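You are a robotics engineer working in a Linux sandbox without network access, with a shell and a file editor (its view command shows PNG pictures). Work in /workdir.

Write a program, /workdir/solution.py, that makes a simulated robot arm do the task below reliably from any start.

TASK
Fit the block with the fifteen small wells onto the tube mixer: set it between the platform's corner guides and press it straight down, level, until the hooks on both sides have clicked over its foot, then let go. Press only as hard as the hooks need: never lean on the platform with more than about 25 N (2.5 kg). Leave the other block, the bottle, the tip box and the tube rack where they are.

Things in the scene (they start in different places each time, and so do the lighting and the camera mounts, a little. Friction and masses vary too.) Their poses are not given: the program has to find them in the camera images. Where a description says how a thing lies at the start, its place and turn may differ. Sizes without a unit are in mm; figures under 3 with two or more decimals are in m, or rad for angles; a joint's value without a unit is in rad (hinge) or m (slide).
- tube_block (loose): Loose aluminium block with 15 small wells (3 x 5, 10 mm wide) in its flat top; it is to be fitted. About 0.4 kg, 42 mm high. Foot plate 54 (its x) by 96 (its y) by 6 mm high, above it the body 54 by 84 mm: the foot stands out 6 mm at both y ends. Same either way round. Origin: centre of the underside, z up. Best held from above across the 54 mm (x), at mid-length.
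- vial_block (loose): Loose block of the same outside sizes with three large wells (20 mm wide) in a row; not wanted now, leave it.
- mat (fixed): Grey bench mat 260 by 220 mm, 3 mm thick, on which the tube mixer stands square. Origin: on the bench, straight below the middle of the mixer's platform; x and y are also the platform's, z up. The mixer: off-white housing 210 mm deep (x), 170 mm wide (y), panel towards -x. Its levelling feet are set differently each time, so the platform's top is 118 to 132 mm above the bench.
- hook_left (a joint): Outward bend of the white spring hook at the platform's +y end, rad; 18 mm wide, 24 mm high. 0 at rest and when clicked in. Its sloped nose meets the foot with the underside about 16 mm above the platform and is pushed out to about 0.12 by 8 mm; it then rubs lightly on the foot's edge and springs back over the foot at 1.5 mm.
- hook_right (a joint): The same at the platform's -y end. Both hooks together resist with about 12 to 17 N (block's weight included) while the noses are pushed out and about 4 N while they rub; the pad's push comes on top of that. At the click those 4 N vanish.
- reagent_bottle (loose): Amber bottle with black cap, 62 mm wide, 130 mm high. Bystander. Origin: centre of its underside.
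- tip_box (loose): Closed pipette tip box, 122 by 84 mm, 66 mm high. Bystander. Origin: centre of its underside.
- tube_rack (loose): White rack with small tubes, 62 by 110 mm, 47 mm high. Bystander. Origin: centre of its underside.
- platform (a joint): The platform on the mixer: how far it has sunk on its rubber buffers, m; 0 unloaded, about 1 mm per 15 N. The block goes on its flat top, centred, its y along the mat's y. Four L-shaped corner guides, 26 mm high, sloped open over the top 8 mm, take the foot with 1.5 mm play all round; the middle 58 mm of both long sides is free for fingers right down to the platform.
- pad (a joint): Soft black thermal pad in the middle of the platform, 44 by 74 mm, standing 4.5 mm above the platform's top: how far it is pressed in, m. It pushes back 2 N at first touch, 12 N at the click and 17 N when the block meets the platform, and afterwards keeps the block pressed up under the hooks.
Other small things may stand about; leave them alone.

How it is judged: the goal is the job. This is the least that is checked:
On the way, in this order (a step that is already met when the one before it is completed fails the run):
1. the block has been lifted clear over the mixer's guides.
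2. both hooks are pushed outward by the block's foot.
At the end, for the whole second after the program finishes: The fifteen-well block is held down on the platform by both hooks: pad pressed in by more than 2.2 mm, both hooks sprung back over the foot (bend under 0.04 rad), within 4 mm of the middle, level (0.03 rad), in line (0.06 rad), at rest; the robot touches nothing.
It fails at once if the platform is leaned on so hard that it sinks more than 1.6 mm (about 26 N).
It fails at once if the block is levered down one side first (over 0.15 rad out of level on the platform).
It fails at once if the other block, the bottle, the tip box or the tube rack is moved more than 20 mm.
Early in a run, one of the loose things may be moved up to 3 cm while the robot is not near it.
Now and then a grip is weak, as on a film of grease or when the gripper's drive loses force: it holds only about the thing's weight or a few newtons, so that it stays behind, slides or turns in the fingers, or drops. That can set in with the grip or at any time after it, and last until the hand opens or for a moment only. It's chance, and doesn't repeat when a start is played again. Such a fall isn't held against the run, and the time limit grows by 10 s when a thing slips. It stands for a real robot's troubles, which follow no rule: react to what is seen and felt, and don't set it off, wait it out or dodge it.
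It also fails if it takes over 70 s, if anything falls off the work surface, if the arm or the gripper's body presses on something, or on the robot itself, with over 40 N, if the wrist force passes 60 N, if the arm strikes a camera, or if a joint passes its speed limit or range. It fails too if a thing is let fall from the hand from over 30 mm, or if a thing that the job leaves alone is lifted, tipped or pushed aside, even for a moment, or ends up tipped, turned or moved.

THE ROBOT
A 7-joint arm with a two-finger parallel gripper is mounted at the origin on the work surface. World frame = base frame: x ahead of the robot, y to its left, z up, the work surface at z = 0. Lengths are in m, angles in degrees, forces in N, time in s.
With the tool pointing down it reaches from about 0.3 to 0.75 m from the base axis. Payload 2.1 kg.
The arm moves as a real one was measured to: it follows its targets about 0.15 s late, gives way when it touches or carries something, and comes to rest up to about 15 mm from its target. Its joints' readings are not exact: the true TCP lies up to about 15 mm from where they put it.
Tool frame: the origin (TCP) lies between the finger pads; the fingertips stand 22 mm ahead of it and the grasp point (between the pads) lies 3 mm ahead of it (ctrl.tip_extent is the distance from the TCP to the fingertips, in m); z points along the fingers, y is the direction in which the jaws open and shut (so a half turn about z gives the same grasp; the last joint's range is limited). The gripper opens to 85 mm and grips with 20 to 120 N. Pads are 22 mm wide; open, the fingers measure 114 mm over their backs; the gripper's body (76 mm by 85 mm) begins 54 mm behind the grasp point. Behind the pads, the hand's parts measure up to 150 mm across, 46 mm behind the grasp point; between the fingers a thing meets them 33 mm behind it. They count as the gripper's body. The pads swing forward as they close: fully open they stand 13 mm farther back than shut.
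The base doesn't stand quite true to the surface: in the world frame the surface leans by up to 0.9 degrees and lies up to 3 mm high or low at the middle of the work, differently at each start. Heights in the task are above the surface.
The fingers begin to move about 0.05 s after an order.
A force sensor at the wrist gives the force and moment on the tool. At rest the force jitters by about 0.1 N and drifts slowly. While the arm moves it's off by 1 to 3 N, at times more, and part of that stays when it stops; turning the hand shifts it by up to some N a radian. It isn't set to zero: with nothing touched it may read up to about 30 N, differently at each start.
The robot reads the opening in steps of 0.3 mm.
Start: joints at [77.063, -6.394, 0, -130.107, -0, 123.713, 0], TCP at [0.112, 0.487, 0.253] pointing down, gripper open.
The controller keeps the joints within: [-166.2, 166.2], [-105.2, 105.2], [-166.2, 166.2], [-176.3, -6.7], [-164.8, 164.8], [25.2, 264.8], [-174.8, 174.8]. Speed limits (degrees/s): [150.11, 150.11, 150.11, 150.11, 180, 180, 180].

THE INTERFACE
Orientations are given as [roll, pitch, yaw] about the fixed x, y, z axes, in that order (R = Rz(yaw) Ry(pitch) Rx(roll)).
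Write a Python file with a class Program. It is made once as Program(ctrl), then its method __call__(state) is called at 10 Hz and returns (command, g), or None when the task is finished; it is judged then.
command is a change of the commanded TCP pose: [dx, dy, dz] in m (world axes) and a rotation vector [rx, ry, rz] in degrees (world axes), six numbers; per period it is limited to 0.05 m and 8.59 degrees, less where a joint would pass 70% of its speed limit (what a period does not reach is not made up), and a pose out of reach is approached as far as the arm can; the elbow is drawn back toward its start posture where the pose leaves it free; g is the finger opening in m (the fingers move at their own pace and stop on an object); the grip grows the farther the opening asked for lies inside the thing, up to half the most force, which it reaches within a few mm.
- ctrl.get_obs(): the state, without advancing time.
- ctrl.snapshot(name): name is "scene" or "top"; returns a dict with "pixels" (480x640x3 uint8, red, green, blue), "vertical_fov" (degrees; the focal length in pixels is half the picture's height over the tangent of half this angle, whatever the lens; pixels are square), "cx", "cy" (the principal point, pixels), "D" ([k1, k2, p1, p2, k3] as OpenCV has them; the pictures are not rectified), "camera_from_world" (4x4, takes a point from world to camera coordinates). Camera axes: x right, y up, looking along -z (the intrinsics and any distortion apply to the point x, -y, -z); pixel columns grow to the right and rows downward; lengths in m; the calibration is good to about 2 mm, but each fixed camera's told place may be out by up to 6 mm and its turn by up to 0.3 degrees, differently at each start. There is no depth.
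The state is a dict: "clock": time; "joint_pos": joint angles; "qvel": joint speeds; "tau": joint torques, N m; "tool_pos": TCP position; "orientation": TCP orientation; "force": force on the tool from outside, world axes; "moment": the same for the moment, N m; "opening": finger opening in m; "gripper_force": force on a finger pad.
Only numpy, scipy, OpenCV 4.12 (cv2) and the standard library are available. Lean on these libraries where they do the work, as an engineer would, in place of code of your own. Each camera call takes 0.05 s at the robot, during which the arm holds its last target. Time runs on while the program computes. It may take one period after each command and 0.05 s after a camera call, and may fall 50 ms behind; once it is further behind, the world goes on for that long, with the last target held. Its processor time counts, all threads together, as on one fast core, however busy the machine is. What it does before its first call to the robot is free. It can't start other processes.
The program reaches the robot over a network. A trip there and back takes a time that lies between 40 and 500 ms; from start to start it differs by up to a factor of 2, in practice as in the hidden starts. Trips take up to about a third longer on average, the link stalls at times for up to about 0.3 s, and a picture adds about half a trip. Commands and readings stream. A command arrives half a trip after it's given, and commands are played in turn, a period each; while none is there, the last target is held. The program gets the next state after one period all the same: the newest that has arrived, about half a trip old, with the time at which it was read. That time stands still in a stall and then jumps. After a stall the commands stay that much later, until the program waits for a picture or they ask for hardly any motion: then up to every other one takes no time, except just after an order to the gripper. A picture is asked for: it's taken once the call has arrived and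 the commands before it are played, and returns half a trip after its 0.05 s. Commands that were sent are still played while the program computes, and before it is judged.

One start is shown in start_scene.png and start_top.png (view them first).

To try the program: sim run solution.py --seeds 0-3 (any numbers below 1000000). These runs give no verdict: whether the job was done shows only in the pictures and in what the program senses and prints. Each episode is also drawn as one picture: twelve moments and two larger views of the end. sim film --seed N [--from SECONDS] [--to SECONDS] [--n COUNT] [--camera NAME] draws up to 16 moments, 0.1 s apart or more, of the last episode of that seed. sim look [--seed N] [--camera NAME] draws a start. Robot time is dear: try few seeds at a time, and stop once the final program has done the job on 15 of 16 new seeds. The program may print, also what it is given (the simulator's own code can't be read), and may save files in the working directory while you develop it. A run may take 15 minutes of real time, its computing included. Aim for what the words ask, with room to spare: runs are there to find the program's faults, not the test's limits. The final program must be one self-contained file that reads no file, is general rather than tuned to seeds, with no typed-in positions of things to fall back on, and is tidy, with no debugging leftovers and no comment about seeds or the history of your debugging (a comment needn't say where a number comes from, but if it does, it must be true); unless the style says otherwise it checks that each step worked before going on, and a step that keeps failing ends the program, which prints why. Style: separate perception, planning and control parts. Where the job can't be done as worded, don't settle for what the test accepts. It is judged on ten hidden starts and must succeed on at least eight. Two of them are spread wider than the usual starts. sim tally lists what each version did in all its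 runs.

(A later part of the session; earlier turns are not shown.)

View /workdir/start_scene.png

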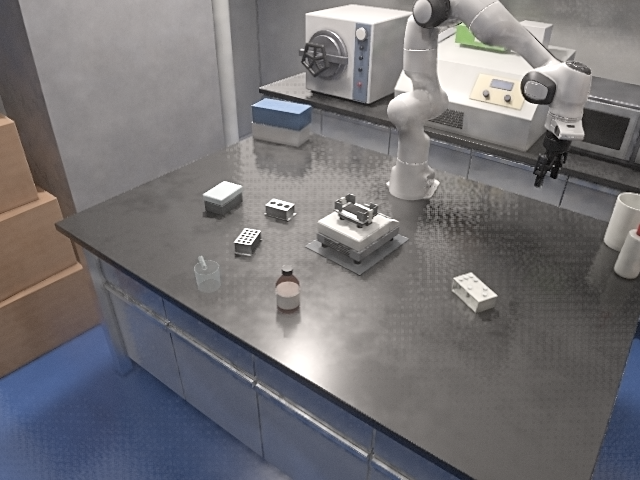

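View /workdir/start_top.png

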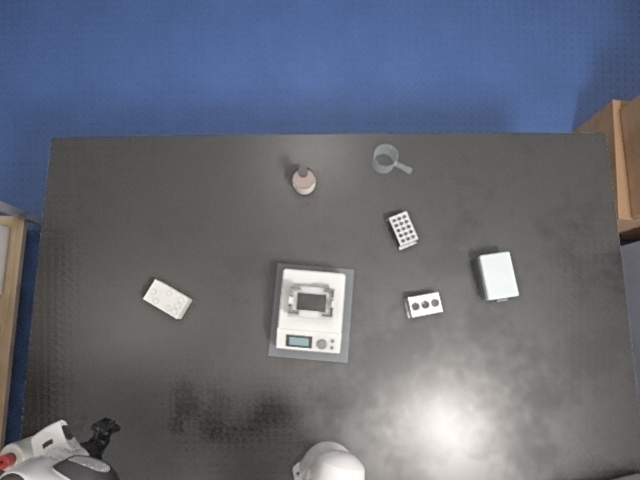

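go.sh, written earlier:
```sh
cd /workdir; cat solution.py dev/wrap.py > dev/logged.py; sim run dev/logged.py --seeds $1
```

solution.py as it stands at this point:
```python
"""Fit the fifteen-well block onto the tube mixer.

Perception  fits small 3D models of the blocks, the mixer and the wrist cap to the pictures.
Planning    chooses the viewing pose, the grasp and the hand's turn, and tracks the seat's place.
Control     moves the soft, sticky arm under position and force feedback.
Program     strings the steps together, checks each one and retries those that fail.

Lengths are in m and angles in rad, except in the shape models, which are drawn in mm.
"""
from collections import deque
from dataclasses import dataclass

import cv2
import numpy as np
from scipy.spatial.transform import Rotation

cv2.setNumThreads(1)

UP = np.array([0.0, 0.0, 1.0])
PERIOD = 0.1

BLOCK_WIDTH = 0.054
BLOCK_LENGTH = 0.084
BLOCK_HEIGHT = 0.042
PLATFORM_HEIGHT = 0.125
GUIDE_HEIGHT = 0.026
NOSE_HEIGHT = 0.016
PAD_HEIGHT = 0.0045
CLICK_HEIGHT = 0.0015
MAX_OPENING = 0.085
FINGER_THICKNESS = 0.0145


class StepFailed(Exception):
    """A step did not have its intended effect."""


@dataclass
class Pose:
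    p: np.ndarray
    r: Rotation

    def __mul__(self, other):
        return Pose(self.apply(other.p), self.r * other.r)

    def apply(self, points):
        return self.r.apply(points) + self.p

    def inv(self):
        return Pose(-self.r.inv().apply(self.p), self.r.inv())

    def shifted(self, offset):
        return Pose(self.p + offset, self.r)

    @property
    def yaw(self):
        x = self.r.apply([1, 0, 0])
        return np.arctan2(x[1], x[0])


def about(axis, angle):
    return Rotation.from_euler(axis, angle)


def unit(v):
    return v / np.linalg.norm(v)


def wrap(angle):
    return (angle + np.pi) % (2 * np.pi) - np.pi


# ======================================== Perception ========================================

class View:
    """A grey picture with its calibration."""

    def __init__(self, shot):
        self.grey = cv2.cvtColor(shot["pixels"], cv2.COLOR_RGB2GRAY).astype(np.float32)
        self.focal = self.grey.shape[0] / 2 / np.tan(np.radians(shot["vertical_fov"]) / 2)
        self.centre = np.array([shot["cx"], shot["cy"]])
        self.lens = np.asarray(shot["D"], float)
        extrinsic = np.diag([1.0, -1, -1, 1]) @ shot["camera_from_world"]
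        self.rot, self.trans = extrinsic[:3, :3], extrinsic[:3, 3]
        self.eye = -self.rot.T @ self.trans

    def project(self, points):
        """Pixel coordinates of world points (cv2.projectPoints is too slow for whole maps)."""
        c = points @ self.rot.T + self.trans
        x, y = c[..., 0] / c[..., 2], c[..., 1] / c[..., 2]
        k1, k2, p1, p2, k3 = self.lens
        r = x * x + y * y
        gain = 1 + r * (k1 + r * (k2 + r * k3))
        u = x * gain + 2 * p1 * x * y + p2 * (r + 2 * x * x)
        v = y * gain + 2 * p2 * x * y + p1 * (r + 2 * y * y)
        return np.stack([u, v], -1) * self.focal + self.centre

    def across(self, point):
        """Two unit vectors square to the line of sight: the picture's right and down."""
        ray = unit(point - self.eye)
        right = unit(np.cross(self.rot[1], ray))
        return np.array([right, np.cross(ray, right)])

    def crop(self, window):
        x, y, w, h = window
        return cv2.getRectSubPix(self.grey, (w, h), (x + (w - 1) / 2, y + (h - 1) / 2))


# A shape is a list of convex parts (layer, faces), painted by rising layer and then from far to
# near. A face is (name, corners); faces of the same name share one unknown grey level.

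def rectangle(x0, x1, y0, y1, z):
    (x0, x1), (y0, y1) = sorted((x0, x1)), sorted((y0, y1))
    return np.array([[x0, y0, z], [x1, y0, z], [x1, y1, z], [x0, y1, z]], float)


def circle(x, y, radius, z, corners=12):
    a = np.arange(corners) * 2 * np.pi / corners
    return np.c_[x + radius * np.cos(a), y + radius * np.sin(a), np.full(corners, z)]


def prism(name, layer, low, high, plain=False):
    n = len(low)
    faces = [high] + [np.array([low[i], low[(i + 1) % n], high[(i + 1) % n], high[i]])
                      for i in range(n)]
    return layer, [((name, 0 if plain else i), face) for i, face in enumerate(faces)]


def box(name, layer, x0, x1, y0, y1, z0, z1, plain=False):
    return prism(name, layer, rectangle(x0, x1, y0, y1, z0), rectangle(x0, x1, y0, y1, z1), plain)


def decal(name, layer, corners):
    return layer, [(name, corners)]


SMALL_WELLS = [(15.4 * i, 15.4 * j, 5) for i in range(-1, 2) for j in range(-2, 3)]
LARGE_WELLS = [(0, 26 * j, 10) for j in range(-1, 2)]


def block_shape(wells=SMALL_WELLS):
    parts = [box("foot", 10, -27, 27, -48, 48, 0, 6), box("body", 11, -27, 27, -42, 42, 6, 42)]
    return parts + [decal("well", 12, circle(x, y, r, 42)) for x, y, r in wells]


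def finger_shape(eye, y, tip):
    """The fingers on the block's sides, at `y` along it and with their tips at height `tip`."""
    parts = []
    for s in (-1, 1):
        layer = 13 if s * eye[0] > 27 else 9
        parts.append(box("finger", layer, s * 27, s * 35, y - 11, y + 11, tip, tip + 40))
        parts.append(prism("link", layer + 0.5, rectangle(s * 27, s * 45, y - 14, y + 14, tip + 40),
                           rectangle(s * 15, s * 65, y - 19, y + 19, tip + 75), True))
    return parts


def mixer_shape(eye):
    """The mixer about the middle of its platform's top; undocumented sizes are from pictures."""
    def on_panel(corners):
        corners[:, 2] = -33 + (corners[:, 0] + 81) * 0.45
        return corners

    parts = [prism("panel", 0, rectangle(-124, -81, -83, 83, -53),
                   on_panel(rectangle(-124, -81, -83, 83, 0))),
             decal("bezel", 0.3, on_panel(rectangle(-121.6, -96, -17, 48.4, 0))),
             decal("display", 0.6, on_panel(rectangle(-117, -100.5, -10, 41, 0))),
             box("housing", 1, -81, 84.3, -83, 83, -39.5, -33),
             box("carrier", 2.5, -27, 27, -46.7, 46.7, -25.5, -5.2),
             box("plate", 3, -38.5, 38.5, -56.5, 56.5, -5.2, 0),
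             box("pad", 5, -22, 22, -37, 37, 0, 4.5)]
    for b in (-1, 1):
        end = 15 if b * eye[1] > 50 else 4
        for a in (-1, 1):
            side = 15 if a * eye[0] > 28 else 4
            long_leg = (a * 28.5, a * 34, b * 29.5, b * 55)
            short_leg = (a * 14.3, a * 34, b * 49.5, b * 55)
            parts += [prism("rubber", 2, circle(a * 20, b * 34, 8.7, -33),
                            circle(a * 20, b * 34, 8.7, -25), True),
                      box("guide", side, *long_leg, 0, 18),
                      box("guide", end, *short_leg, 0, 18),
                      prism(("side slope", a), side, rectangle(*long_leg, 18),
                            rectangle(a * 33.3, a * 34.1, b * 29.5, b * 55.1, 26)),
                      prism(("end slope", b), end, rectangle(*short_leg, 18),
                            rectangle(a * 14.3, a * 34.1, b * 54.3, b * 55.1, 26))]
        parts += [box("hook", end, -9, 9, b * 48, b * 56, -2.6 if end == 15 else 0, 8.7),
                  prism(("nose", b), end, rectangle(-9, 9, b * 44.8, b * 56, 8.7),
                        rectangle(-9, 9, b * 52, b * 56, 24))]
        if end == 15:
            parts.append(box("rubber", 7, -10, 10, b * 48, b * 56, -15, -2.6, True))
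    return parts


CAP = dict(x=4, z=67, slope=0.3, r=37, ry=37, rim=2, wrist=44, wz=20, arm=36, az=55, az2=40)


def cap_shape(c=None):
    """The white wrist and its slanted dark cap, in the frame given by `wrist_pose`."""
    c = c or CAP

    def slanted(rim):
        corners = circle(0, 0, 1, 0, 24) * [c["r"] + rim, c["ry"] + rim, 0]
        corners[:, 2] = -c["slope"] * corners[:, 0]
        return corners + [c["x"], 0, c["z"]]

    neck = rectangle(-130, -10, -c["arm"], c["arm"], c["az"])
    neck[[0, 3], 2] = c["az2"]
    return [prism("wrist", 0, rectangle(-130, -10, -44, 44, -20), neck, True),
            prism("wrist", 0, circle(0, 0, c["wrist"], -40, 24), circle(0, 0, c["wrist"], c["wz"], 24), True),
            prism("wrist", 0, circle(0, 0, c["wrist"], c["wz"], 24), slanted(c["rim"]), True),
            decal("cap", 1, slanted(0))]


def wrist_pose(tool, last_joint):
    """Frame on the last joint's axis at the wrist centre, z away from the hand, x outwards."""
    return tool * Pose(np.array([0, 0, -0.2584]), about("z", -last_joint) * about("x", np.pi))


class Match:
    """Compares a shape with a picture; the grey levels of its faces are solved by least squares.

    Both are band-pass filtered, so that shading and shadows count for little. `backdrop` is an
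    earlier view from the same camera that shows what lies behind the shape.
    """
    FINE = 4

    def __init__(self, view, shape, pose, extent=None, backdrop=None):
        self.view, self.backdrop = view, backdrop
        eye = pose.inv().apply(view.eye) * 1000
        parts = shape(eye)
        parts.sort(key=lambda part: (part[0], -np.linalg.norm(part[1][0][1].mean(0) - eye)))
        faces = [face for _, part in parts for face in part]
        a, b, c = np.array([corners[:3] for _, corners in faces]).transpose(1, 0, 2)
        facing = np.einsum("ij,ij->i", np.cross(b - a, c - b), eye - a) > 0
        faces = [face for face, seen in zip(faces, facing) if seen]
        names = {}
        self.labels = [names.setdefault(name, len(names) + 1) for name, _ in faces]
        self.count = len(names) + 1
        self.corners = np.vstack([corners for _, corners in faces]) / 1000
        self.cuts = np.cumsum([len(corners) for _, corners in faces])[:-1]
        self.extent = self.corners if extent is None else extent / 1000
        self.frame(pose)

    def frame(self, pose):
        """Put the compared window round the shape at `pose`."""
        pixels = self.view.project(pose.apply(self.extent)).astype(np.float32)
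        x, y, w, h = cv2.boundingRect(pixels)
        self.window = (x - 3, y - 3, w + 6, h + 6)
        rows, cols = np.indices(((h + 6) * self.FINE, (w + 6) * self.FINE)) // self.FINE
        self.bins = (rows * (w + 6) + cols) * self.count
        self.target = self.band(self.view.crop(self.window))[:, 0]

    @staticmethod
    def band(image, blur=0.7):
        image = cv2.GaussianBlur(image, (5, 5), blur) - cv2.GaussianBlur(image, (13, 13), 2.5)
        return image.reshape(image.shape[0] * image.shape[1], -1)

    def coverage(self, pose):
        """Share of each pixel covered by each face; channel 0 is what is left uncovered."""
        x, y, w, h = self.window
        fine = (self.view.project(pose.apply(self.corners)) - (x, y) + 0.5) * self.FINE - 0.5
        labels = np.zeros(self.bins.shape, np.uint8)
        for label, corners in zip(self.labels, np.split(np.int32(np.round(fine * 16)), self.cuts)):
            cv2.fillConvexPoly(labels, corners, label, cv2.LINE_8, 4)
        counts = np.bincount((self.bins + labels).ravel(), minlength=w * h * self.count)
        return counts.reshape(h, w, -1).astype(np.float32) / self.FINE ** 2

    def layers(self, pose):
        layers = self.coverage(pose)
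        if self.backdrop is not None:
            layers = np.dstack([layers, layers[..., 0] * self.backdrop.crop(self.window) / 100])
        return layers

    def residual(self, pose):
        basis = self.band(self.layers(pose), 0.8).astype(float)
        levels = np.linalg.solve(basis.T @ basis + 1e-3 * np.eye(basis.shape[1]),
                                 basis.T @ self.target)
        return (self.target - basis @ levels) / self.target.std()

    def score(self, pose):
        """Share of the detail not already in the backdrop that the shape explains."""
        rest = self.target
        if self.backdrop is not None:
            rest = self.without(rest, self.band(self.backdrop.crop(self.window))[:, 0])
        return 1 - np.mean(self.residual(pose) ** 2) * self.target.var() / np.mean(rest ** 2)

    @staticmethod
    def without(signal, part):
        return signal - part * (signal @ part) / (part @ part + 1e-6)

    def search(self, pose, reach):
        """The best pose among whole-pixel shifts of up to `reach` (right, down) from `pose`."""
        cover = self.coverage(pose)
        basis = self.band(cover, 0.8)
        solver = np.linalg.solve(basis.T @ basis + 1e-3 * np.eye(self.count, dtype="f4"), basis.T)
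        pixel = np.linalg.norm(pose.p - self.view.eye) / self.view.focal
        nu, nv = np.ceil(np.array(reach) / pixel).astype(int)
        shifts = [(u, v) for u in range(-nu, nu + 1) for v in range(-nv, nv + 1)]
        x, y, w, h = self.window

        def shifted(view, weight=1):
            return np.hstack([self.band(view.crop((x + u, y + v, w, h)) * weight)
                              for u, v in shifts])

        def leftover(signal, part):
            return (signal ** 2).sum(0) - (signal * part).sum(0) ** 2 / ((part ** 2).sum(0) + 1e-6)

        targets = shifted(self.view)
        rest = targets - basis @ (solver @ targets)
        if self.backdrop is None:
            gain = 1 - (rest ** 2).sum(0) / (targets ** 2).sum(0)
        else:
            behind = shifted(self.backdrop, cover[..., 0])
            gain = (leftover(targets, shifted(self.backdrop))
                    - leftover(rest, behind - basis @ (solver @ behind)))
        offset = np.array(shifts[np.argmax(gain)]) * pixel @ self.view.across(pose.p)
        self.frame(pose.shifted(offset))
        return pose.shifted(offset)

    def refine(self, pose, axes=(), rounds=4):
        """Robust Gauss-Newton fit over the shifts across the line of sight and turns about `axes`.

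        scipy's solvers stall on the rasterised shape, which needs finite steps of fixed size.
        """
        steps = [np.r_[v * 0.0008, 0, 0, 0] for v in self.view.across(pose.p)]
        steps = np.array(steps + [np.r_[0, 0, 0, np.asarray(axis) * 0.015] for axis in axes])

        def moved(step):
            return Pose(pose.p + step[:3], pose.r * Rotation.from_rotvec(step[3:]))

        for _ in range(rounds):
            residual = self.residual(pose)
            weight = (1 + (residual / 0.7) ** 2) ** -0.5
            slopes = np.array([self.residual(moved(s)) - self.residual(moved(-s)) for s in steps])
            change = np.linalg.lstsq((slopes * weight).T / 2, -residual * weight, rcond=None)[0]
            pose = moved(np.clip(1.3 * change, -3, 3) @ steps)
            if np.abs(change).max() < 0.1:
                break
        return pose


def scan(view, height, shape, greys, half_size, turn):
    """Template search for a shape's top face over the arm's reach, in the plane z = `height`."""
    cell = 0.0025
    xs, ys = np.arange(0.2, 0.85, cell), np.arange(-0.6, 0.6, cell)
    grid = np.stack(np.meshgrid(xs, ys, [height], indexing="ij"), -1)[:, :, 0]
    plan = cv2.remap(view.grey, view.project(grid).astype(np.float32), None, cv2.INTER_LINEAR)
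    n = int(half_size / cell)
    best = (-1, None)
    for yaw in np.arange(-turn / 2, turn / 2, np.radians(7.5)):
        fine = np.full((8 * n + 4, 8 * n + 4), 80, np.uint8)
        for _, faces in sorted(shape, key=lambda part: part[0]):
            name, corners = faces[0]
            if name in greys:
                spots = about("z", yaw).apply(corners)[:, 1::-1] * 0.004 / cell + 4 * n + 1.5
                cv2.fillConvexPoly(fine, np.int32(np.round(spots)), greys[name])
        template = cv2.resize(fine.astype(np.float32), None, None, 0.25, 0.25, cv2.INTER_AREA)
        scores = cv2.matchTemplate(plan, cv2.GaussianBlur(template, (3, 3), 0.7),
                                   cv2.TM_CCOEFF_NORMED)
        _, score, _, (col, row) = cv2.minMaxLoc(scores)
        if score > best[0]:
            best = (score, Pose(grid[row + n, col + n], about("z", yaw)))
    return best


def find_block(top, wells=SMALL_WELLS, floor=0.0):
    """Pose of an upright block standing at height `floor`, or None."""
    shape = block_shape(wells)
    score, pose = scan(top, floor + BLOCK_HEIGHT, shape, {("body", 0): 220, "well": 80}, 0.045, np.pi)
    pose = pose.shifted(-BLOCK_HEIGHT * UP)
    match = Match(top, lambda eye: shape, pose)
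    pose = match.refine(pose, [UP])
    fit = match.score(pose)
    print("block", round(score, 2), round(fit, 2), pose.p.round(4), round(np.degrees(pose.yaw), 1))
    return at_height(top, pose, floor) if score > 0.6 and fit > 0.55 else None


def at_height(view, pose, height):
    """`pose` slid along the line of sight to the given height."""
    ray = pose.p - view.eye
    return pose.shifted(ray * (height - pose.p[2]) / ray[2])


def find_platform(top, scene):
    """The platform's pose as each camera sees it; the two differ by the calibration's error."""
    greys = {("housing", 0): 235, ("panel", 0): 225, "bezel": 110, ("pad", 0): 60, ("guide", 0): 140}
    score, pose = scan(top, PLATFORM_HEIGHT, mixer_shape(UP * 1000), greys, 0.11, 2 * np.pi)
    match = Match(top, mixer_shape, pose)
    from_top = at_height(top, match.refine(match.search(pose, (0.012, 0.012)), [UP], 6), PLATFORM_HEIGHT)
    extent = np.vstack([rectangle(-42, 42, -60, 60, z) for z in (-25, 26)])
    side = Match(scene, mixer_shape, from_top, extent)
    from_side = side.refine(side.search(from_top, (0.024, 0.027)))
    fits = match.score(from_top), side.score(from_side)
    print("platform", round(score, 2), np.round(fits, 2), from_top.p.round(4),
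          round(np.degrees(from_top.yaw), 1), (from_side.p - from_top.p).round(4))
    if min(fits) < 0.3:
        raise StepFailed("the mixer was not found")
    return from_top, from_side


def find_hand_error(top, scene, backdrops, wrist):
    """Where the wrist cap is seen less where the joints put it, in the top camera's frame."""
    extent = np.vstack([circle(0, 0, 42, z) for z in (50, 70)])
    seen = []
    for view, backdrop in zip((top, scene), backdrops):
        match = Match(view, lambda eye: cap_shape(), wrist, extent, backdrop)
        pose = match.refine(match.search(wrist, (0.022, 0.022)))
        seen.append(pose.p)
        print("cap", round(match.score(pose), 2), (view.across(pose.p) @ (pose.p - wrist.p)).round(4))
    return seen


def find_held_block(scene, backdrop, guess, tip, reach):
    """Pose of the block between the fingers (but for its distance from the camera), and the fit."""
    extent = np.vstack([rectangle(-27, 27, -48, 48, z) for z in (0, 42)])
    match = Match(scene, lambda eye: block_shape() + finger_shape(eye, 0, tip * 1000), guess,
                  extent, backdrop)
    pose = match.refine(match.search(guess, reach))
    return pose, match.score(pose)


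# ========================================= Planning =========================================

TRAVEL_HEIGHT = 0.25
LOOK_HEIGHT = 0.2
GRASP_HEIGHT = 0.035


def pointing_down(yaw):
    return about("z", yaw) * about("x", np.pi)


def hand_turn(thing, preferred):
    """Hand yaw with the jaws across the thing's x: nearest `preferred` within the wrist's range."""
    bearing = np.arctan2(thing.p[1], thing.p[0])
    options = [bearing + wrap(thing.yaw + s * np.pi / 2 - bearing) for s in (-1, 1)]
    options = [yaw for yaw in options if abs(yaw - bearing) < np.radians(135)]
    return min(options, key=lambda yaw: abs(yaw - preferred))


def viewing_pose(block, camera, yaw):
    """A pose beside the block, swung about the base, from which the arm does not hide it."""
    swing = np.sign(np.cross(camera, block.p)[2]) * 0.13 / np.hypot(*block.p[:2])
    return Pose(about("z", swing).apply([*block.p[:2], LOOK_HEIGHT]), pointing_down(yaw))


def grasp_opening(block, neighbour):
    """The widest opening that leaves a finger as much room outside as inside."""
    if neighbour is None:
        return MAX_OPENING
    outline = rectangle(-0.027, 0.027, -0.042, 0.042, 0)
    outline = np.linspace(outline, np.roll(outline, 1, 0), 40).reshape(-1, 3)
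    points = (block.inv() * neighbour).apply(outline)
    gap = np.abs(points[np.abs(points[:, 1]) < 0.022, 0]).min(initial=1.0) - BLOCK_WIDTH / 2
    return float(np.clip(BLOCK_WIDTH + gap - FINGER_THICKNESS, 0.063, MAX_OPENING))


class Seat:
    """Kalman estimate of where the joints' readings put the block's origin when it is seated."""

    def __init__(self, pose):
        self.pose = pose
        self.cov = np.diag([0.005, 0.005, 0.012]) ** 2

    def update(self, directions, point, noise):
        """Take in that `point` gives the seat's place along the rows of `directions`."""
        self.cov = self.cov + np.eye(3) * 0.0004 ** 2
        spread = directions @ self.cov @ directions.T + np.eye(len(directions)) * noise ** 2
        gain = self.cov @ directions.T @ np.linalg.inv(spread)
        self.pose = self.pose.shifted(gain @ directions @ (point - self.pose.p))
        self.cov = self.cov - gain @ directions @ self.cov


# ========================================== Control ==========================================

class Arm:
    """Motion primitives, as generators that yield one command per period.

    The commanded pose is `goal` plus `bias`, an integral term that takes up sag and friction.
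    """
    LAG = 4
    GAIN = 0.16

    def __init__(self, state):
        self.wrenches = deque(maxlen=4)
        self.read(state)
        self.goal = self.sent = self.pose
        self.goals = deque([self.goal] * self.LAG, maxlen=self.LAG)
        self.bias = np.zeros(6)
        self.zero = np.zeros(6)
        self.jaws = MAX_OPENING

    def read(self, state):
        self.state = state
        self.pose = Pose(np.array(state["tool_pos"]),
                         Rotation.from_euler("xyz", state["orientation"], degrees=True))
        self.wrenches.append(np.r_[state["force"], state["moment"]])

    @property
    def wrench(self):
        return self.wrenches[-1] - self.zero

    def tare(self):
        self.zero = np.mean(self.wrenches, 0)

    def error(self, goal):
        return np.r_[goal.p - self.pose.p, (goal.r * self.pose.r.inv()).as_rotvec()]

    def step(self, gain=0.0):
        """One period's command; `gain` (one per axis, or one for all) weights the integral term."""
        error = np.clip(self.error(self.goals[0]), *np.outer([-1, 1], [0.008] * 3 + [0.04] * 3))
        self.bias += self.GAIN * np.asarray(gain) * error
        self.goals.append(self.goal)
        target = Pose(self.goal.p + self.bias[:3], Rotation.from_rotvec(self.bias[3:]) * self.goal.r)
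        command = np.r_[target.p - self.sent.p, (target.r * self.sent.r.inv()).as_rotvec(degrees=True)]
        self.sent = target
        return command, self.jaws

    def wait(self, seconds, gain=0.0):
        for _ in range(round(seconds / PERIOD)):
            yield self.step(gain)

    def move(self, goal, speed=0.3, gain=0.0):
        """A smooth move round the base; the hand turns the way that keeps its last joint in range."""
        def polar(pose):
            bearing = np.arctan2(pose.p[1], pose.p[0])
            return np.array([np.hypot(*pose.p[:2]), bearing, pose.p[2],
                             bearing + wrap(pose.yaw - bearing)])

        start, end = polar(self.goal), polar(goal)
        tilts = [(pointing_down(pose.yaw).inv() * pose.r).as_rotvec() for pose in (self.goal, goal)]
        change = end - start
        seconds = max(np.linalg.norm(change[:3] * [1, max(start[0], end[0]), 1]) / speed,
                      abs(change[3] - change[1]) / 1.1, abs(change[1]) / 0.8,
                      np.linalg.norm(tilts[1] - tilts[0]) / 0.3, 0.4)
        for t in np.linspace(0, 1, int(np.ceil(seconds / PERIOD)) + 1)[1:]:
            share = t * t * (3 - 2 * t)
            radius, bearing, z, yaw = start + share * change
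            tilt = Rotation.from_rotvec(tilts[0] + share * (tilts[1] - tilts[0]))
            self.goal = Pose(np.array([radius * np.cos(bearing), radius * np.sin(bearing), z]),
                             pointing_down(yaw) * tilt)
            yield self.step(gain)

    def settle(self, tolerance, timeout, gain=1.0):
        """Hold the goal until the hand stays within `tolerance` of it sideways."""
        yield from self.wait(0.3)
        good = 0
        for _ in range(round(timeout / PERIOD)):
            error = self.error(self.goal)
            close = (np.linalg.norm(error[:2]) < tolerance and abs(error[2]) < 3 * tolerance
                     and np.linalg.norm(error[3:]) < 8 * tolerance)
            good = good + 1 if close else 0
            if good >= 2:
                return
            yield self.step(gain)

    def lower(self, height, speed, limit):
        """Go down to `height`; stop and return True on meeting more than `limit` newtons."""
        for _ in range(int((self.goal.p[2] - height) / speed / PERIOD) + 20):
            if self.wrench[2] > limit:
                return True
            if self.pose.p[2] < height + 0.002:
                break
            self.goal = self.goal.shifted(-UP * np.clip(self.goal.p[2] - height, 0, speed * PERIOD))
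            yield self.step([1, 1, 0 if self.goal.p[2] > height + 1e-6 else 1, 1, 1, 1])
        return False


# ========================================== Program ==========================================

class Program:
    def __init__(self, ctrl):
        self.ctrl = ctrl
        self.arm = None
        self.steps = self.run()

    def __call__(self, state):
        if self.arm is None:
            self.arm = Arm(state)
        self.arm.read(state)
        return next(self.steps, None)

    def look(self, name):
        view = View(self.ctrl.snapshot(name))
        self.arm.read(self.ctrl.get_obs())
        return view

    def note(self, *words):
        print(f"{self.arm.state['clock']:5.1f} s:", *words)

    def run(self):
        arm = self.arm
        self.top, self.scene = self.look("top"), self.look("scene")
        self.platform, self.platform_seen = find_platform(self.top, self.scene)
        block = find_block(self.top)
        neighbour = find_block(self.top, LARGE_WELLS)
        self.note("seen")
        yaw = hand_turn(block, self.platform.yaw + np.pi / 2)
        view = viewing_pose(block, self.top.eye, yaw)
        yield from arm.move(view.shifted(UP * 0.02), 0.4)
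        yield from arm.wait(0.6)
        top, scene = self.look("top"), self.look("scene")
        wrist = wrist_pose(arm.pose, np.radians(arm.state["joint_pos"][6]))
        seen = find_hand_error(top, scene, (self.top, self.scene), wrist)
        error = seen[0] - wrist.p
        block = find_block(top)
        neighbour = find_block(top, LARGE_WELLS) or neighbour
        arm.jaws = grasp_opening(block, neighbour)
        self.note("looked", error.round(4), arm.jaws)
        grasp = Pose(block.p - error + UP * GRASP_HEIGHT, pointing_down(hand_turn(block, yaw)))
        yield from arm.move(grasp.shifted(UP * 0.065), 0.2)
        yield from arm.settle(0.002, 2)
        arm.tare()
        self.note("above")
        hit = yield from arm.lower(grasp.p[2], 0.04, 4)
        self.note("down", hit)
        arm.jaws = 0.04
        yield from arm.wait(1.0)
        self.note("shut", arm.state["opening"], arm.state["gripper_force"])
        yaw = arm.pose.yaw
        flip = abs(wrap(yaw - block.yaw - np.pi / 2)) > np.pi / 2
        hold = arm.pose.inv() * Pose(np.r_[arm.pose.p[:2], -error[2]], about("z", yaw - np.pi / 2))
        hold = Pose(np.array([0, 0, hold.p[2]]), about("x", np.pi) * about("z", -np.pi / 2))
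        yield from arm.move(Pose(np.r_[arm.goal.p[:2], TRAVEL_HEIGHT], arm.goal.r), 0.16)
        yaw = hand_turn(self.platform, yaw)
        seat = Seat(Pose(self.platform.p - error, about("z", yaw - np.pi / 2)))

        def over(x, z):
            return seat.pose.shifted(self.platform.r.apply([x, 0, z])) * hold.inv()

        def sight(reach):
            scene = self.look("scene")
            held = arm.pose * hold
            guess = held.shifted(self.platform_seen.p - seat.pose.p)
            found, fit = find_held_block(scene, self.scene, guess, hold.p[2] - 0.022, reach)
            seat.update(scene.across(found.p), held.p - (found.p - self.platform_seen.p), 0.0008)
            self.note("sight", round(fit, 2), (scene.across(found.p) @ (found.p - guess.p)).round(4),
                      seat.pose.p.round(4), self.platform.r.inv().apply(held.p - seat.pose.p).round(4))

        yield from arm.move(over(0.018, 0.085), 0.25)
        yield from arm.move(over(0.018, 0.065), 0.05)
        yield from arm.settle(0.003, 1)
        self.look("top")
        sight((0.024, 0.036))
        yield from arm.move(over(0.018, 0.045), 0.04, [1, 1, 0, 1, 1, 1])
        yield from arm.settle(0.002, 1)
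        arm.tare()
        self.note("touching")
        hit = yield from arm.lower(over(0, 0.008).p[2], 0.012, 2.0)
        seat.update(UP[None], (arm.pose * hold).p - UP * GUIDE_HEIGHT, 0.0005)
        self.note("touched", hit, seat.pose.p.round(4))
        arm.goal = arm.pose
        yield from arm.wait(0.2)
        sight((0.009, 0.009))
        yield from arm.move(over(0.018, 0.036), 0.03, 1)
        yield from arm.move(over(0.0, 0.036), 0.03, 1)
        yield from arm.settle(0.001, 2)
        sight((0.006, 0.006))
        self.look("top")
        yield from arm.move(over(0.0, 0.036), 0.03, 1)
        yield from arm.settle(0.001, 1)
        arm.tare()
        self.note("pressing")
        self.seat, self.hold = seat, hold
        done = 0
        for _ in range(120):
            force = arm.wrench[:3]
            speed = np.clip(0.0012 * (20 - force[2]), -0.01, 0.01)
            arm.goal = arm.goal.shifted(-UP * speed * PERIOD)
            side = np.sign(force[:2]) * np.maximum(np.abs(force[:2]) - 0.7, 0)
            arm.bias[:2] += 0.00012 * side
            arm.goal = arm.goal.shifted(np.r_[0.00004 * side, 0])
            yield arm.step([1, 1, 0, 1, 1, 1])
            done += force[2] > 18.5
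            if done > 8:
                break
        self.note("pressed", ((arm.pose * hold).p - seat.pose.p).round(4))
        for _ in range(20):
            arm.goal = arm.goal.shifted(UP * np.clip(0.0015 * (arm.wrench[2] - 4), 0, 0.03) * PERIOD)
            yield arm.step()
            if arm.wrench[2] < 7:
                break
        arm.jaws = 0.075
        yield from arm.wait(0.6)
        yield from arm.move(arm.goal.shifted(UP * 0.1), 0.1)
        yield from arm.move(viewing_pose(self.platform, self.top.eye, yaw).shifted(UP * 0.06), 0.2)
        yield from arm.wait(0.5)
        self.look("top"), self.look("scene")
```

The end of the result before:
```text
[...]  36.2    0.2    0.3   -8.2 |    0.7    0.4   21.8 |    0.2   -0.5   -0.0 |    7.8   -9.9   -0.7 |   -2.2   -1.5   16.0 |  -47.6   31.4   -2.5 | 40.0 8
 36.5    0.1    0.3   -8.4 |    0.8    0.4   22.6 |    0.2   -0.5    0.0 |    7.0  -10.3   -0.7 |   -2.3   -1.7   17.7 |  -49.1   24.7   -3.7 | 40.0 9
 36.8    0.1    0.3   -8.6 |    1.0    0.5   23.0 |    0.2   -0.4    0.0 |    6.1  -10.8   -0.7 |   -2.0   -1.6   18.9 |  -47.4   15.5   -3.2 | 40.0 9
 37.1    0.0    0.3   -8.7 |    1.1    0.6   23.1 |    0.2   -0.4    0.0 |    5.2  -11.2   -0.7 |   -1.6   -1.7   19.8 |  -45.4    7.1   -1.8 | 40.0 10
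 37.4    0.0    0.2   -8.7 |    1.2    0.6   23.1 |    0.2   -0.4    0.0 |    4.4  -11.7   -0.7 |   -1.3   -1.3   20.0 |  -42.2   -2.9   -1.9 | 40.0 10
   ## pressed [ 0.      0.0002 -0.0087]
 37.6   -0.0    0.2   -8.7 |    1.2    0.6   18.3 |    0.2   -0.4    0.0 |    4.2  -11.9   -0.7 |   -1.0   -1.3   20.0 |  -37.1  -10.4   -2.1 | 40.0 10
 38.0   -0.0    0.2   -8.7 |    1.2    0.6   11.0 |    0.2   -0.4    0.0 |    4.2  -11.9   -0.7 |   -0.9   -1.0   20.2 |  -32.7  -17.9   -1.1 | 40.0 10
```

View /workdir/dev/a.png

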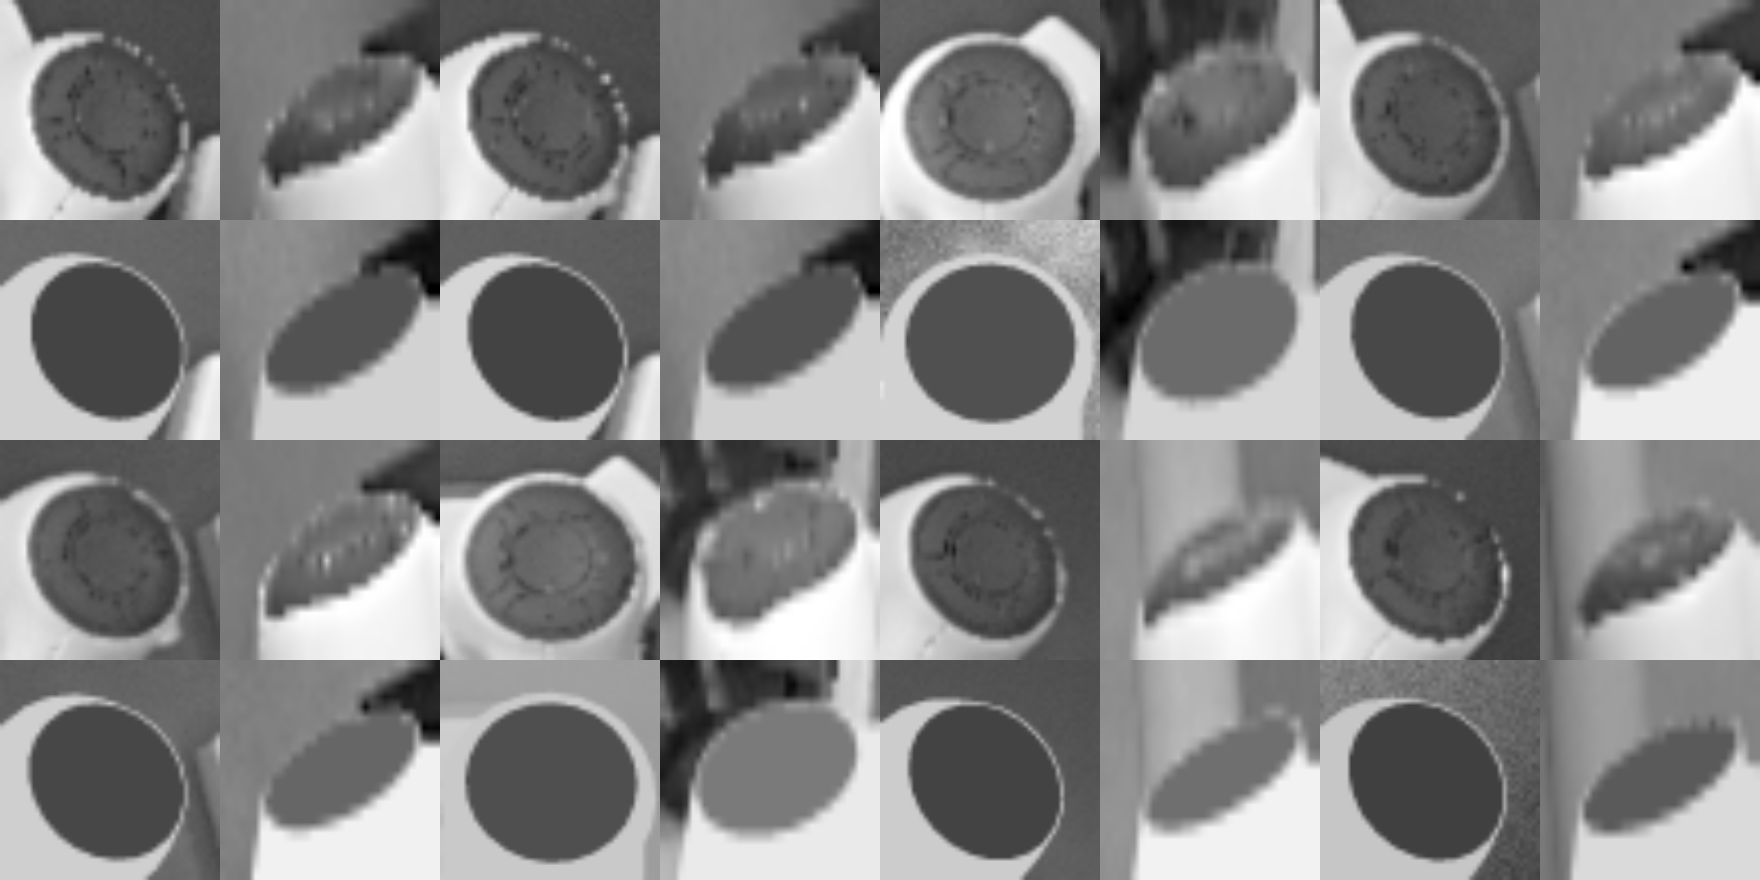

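```bash
cd /workdir; python3 - <<'E'
s=open('solution.py').read()
def rep(a,b,new):
    global s
    i=s.index(a);j=s.index(b,i) if b else len(s);s=s[:i]+new+s[j:]
rep('CAP = dict','def wrist_pose','''def wrist_shape():
    """The white wrist and its slanted dark cap, in the frame given by `wrist_pose`."""
    def slanted(radius):
        corners = circle(0, 0, radius, 65, 24)
        corners[:, 2] -= 0.22 * corners[:, 0]
        return corners

    neck = rectangle(-130, -10, -34, 34, 63)
    neck[[0, 3], 2] = 40
    return [prism("wrist", 0, rectangle(-130, -10, -44, 44, -20), neck, True),
            prism("wrist", 0, circle(0, 0, 44.7, -40, 24), circle(0, 0, 44.7, 28, 24), True),
            prism("wrist", 0, circle(0, 0, 44.7, 28, 24), slanted(35.1), True),
            decal("cap", 1, slanted(33.8))]


''')
s=s.replace("score > 0.6 and fit > 0.55","score > 0.75 and fit > 0.68")
rep('def find_hand_error','def find_held_block','''def height_error(top, scene, from_top, from_side):
    """How far along the top camera's ray a point must go to lie where the scene camera sees it."""
    down = scene.across(from_side)[1]
    ray = top.eye - from_top
    return ray * (down @ (from_side - from_top)) / (down @ ray)


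def find_hand_error(views, backdrops, wrist, block):
    """Where the wrist is seen, relative to the block, less where the joints' readings put it."""
    top, scene = views
    extent = np.vstack([circle(0, 0, 38, z) for z in (58, 72)])
    seen = []
    for view, backdrop in zip(views, backdrops):
        match = Match(view, lambda eye: wrist_shape(), wrist, extent, backdrop)
        pose = match.refine(match.search(wrist, (0.024, 0.024)))
        print("cap", round(match.score(pose), 2))
        if match.score(pose) < 0.35:
            raise StepFailed("the wrist was not found")
        seen.append(pose.p)
    error = seen[0] - wrist.p
    match = Match(backdrops[1], lambda eye: block_shape(), block)
    pose = match.refine(match.search(block, (0.018, 0.018)))
    lift = height_error(top, scene, *seen) - height_error(top, scene, block.p, pose.p)
    print("side", round(match.score(pose), 2), error.round(4), lift.round(4))
    if match.score(pose) > 0.4 and abs(lift[2]) < 0.02:
        error = error + lift
    return error


def likeness(before, after, block):
    """How alike two views are at a block's place, and the best likeness within a few cm of it."""
    corners = np.vstack([rectangle(-0.027, 0.027, -0.042, 0.042, z) for z in (0, BLOCK_HEIGHT)])
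    x, y, w, h = cv2.boundingRect(before.project(block.apply(corners)).astype(np.float32))
    n = 14
    old, new = (Match.band(view.crop((x - n, y - n, w + 2 * n, h + 2 * n))).reshape(h + 2 * n, -1)
                for view in (before, after))
    scores = cv2.matchTemplate(new, old[n:-n, n:-n], cv2.TM_CCOEFF_NORMED)
    print("like", scores[n, n].round(2), scores.max().round(2))
    return scores[n, n], scores.max()


''')
rep('def viewing_pose','def grasp_opening','''def viewing_pose(things, hand):
    """A pose swung about the base, beyond `things`, in which the arm does not hide them."""
    bearing = max(np.arctan2(thing.p[1], thing.p[0]) for thing in things) + 0.55
    twist = wrap(hand.yaw - np.arctan2(hand.p[1], hand.p[0]))
    return Pose(about("z", bearing).apply([0.48, 0, TRAVEL_HEIGHT]), pointing_down(bearing + twist))


''')
s=s.replace("LOOK_HEIGHT = 0.2\nGRASP_HEIGHT = 0.035","HOVER_HEIGHT = 0.12\nGRASP_HEIGHT = 0.032")
rep('        self.top, self.scene = self.look','        yield from arm.settle(0.002, 2)','''        self.scene, self.top = self.look("scene"), self.look("top")
        self.platform, self.platform_seen = find_platform(self.top, self.scene)
        backdrops = self.top, self.scene
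        while True:
            block = find_block(backdrops[0])
            neighbour = find_block(backdrops[0], LARGE_WELLS)
            self.note("seen")
            yaw = hand_turn(block, self.platform.yaw + np.pi / 2)
            above = Pose(block.p + UP * TRAVEL_HEIGHT, pointing_down(yaw))
            arm.jaws = grasp_opening(block, neighbour)
            yield from arm.move(above, 0.4)
            yield from arm.move(Pose(block.p + UP * HOVER_HEIGHT, above.r), 0.15)
            yield from arm.settle(0.003, 0.6)
            top, scene = self.look("top"), self.look("scene")
            likeness(backdrops[1], scene, neighbour)
            if likeness(backdrops[1], scene, block)[0] > 0.6 or backdrops[0] is not self.top:
                break
            yield from arm.move(above, 0.2)
            yield from arm.move(viewing_pose([block, neighbour], arm.goal), 0.4)
            yield from arm.wait(0.4)
            backdrops = self.look("top"), self.look("scene")
        wrist = wrist_pose(arm.pose, np.radians(arm.state["joint_pos"][6]))
        error = find_hand_error((top, scene), (self.top, backdrops[1]), wrist, block)
        self.note("looked", error.round(4), arm.jaws)
        grasp = Pose(block.p - error + UP * GRASP_HEIGHT, pointing_down(yaw))
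        yield from arm.move(grasp.shifted(UP * 0.045), 0.06)
''')
s=s.replace("lower(grasp.p[2], 0.04, 4)","lower(grasp.p[2], 0.03, 4)")
s=s.replace('''        self.note("down", hit)
''','''        self.note("down", hit)
        if hit:
            return
''')
s=s.replace("viewing_pose(self.platform, self.top.eye, yaw).shifted(UP * 0.06)","viewing_pose([self.platform], arm.goal)")
s=s.replace("yield from arm.move(over(0.018, 0.036), 0.03, 1)\n        yield from arm.move(over(0.0, 0.036), 0.03, 1)\n        yield from arm.settle(0.001, 2)","yield from arm.move(over(0.018, 0.038), 0.03)\n        yield from arm.move(over(0.0, 0.038), 0.03)\n        yield from arm.settle(0.002, 1.5)")
s=s.replace("yield from arm.move(over(0.0, 0.036), 0.03, 1)\n        yield from arm.settle(0.001, 1)","yield from arm.move(over(0.0, 0.036), 0.03, 1)\n        yield from arm.settle(0.002, 1)")
s=s.replace("        self.seat, self.hold = seat, hold\n","").replace("        def over(x, z):","        self.seat, self.hold = seat, hold\n\n        def over(x, z):")
rep("        for _ in range(20):\n            arm.goal","        arm.jaws = 0.075",'''        for _ in range(30):
            arm.goal = arm.goal.shifted(UP * np.clip(0.001 * (arm.wrench[2] + 3), -0.01, 0.02) * PERIOD)
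            yield arm.step()
''')
open('solution.py','w').write(s)
E
rm dev/runs/*; bash dev/go.sh 2-3
```

```text
seed 2: ran (47.5 s, 0.69 s of it while the program computed)
  peaks (forces smoothed over 0.04 s; joint_speed as a share of its limit): {'wrist_N': 19.05, 'joint_speed': 0.36}
  printed:
    platform 0.85 [0.62 0.62] [0.5173 0.2024 0.125 ] -14.1 [-0.0006  0.0076 -0.0044]
    block 0.94 0.87 [ 6.353e-01 -1.625e-01  1.000e-04] -67.9
    block 0.93 0.93 [ 0.4804 -0.1871 -0.    ] 15.4
      0.5 s: seen
    like 0.71 0.71
    like 0.17 0.86
    block 0.94 0.85 [ 0.6502 -0.1523  0.    ] -67.6
    block 0.94 0.93 [ 0.4803 -0.1871 -0.    ] 15.4
      8.7 s: seen
    like 0.74 0.74
    like 0.98 0.98
    cap 0.81
    cap 0.59
    side 0.83 [0.008  0.0015 0.0021] [-0.0004  0.0003  0.0034]
     11.8 s: looked [0.0076 0.0018 0.0056] 0.085
     13.2 s: above
     15.1 s: down False
     16.1 s: shut 0.053223 68.80142211914062
     21.4 s: sight 0.36 [ 0.0077 -0.0017] [0.5133 0.1942 0.1169] [0.0165 0.0062 0.0654]
     23.4 s: touching
     25.5 s: touched True [0.5146 0.1949 0.1178]
     26.0 s: sight 0.45 [ 0.0008 -0.0003] [0.5151 0.1946 0.1178] [0.0192 0.0011 0.0261]
     29.3 s: sight 0.33 [-0.0005 -0.0006] [0.5153 0.195  0.1177] [-0.0012 -0.001   0.0384]
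     31.3 s: pressing
     38.8 s: pressed [ 0.     -0.     -0.0019]
    /workdir/dev/runs/215451766.pkl
seed 3: ran (48.64 s, 0.79 s of it while the program computed)
  peaks (forces smoothed over 0.04 s; joint_speed as a share of its limit): {'wrist_N': 15.55, 'joint_speed': 0.37}
  printed:
    platform 0.85 [0.67 0.66] [0.5077 0.0962 0.125 ] 2.9 [ 0.0014  0.0039 -0.0051]
    block 0.91 0.92 [ 6.244e-01 -1.990e-01 -3.000e-04] 1.0
    block 0.91 0.95 [ 4.682e-01 -2.506e-01  2.000e-04] 25.9
      0.5 s: seen
    like 0.84 0.84
    like -0.09 0.89
    block 0.92 0.88 [ 0.6452 -0.2072 -0.    ] 0.9
    block 0.92 0.95 [ 4.682e-01 -2.506e-01  2.000e-04] 25.8
      9.0 s: seen
    like 0.99 0.99
    like 0.99 0.99
    cap 0.84
    cap 0.76
    side 0.84 [ 0.0036 -0.0019  0.0016] [-0.0018  0.0015  0.0079]
     12.2 s: looked [ 0.0018 -0.0005  0.0095] 0.085
     14.8 s: above
     16.6 s: down False
     17.6 s: shut 0.053223 66.33934646735725
     23.0 s: sight 0.44 [ 0.0019 -0.0037] [0.5071 0.0954 0.1114] [0.0192 0.0014 0.0695]
     25.0 s: touching
     26.7 s: touched True [0.5105 0.0975 0.1141]
     27.2 s: sight 0.52 [-0.0003 -0.0002] [0.5105 0.0977 0.1141] [ 0.017  -0.0022  0.0262]
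     30.5 s: sight 0.37 [ 0.     -0.0006] [0.5108 0.0979 0.114 ] [-0.0015 -0.0003  0.0387]
     32.5 s: pressing
     39.9 s: pressed [-0.0006  0.0011 -0.002 ]
    /workdir/dev/runs/215452905.pkl
seed 2 drawn, picture: /workdir/pics/film_22_2.png
seed 3 drawn, picture: /workdir/pics/film_22_3.png
2 run
```

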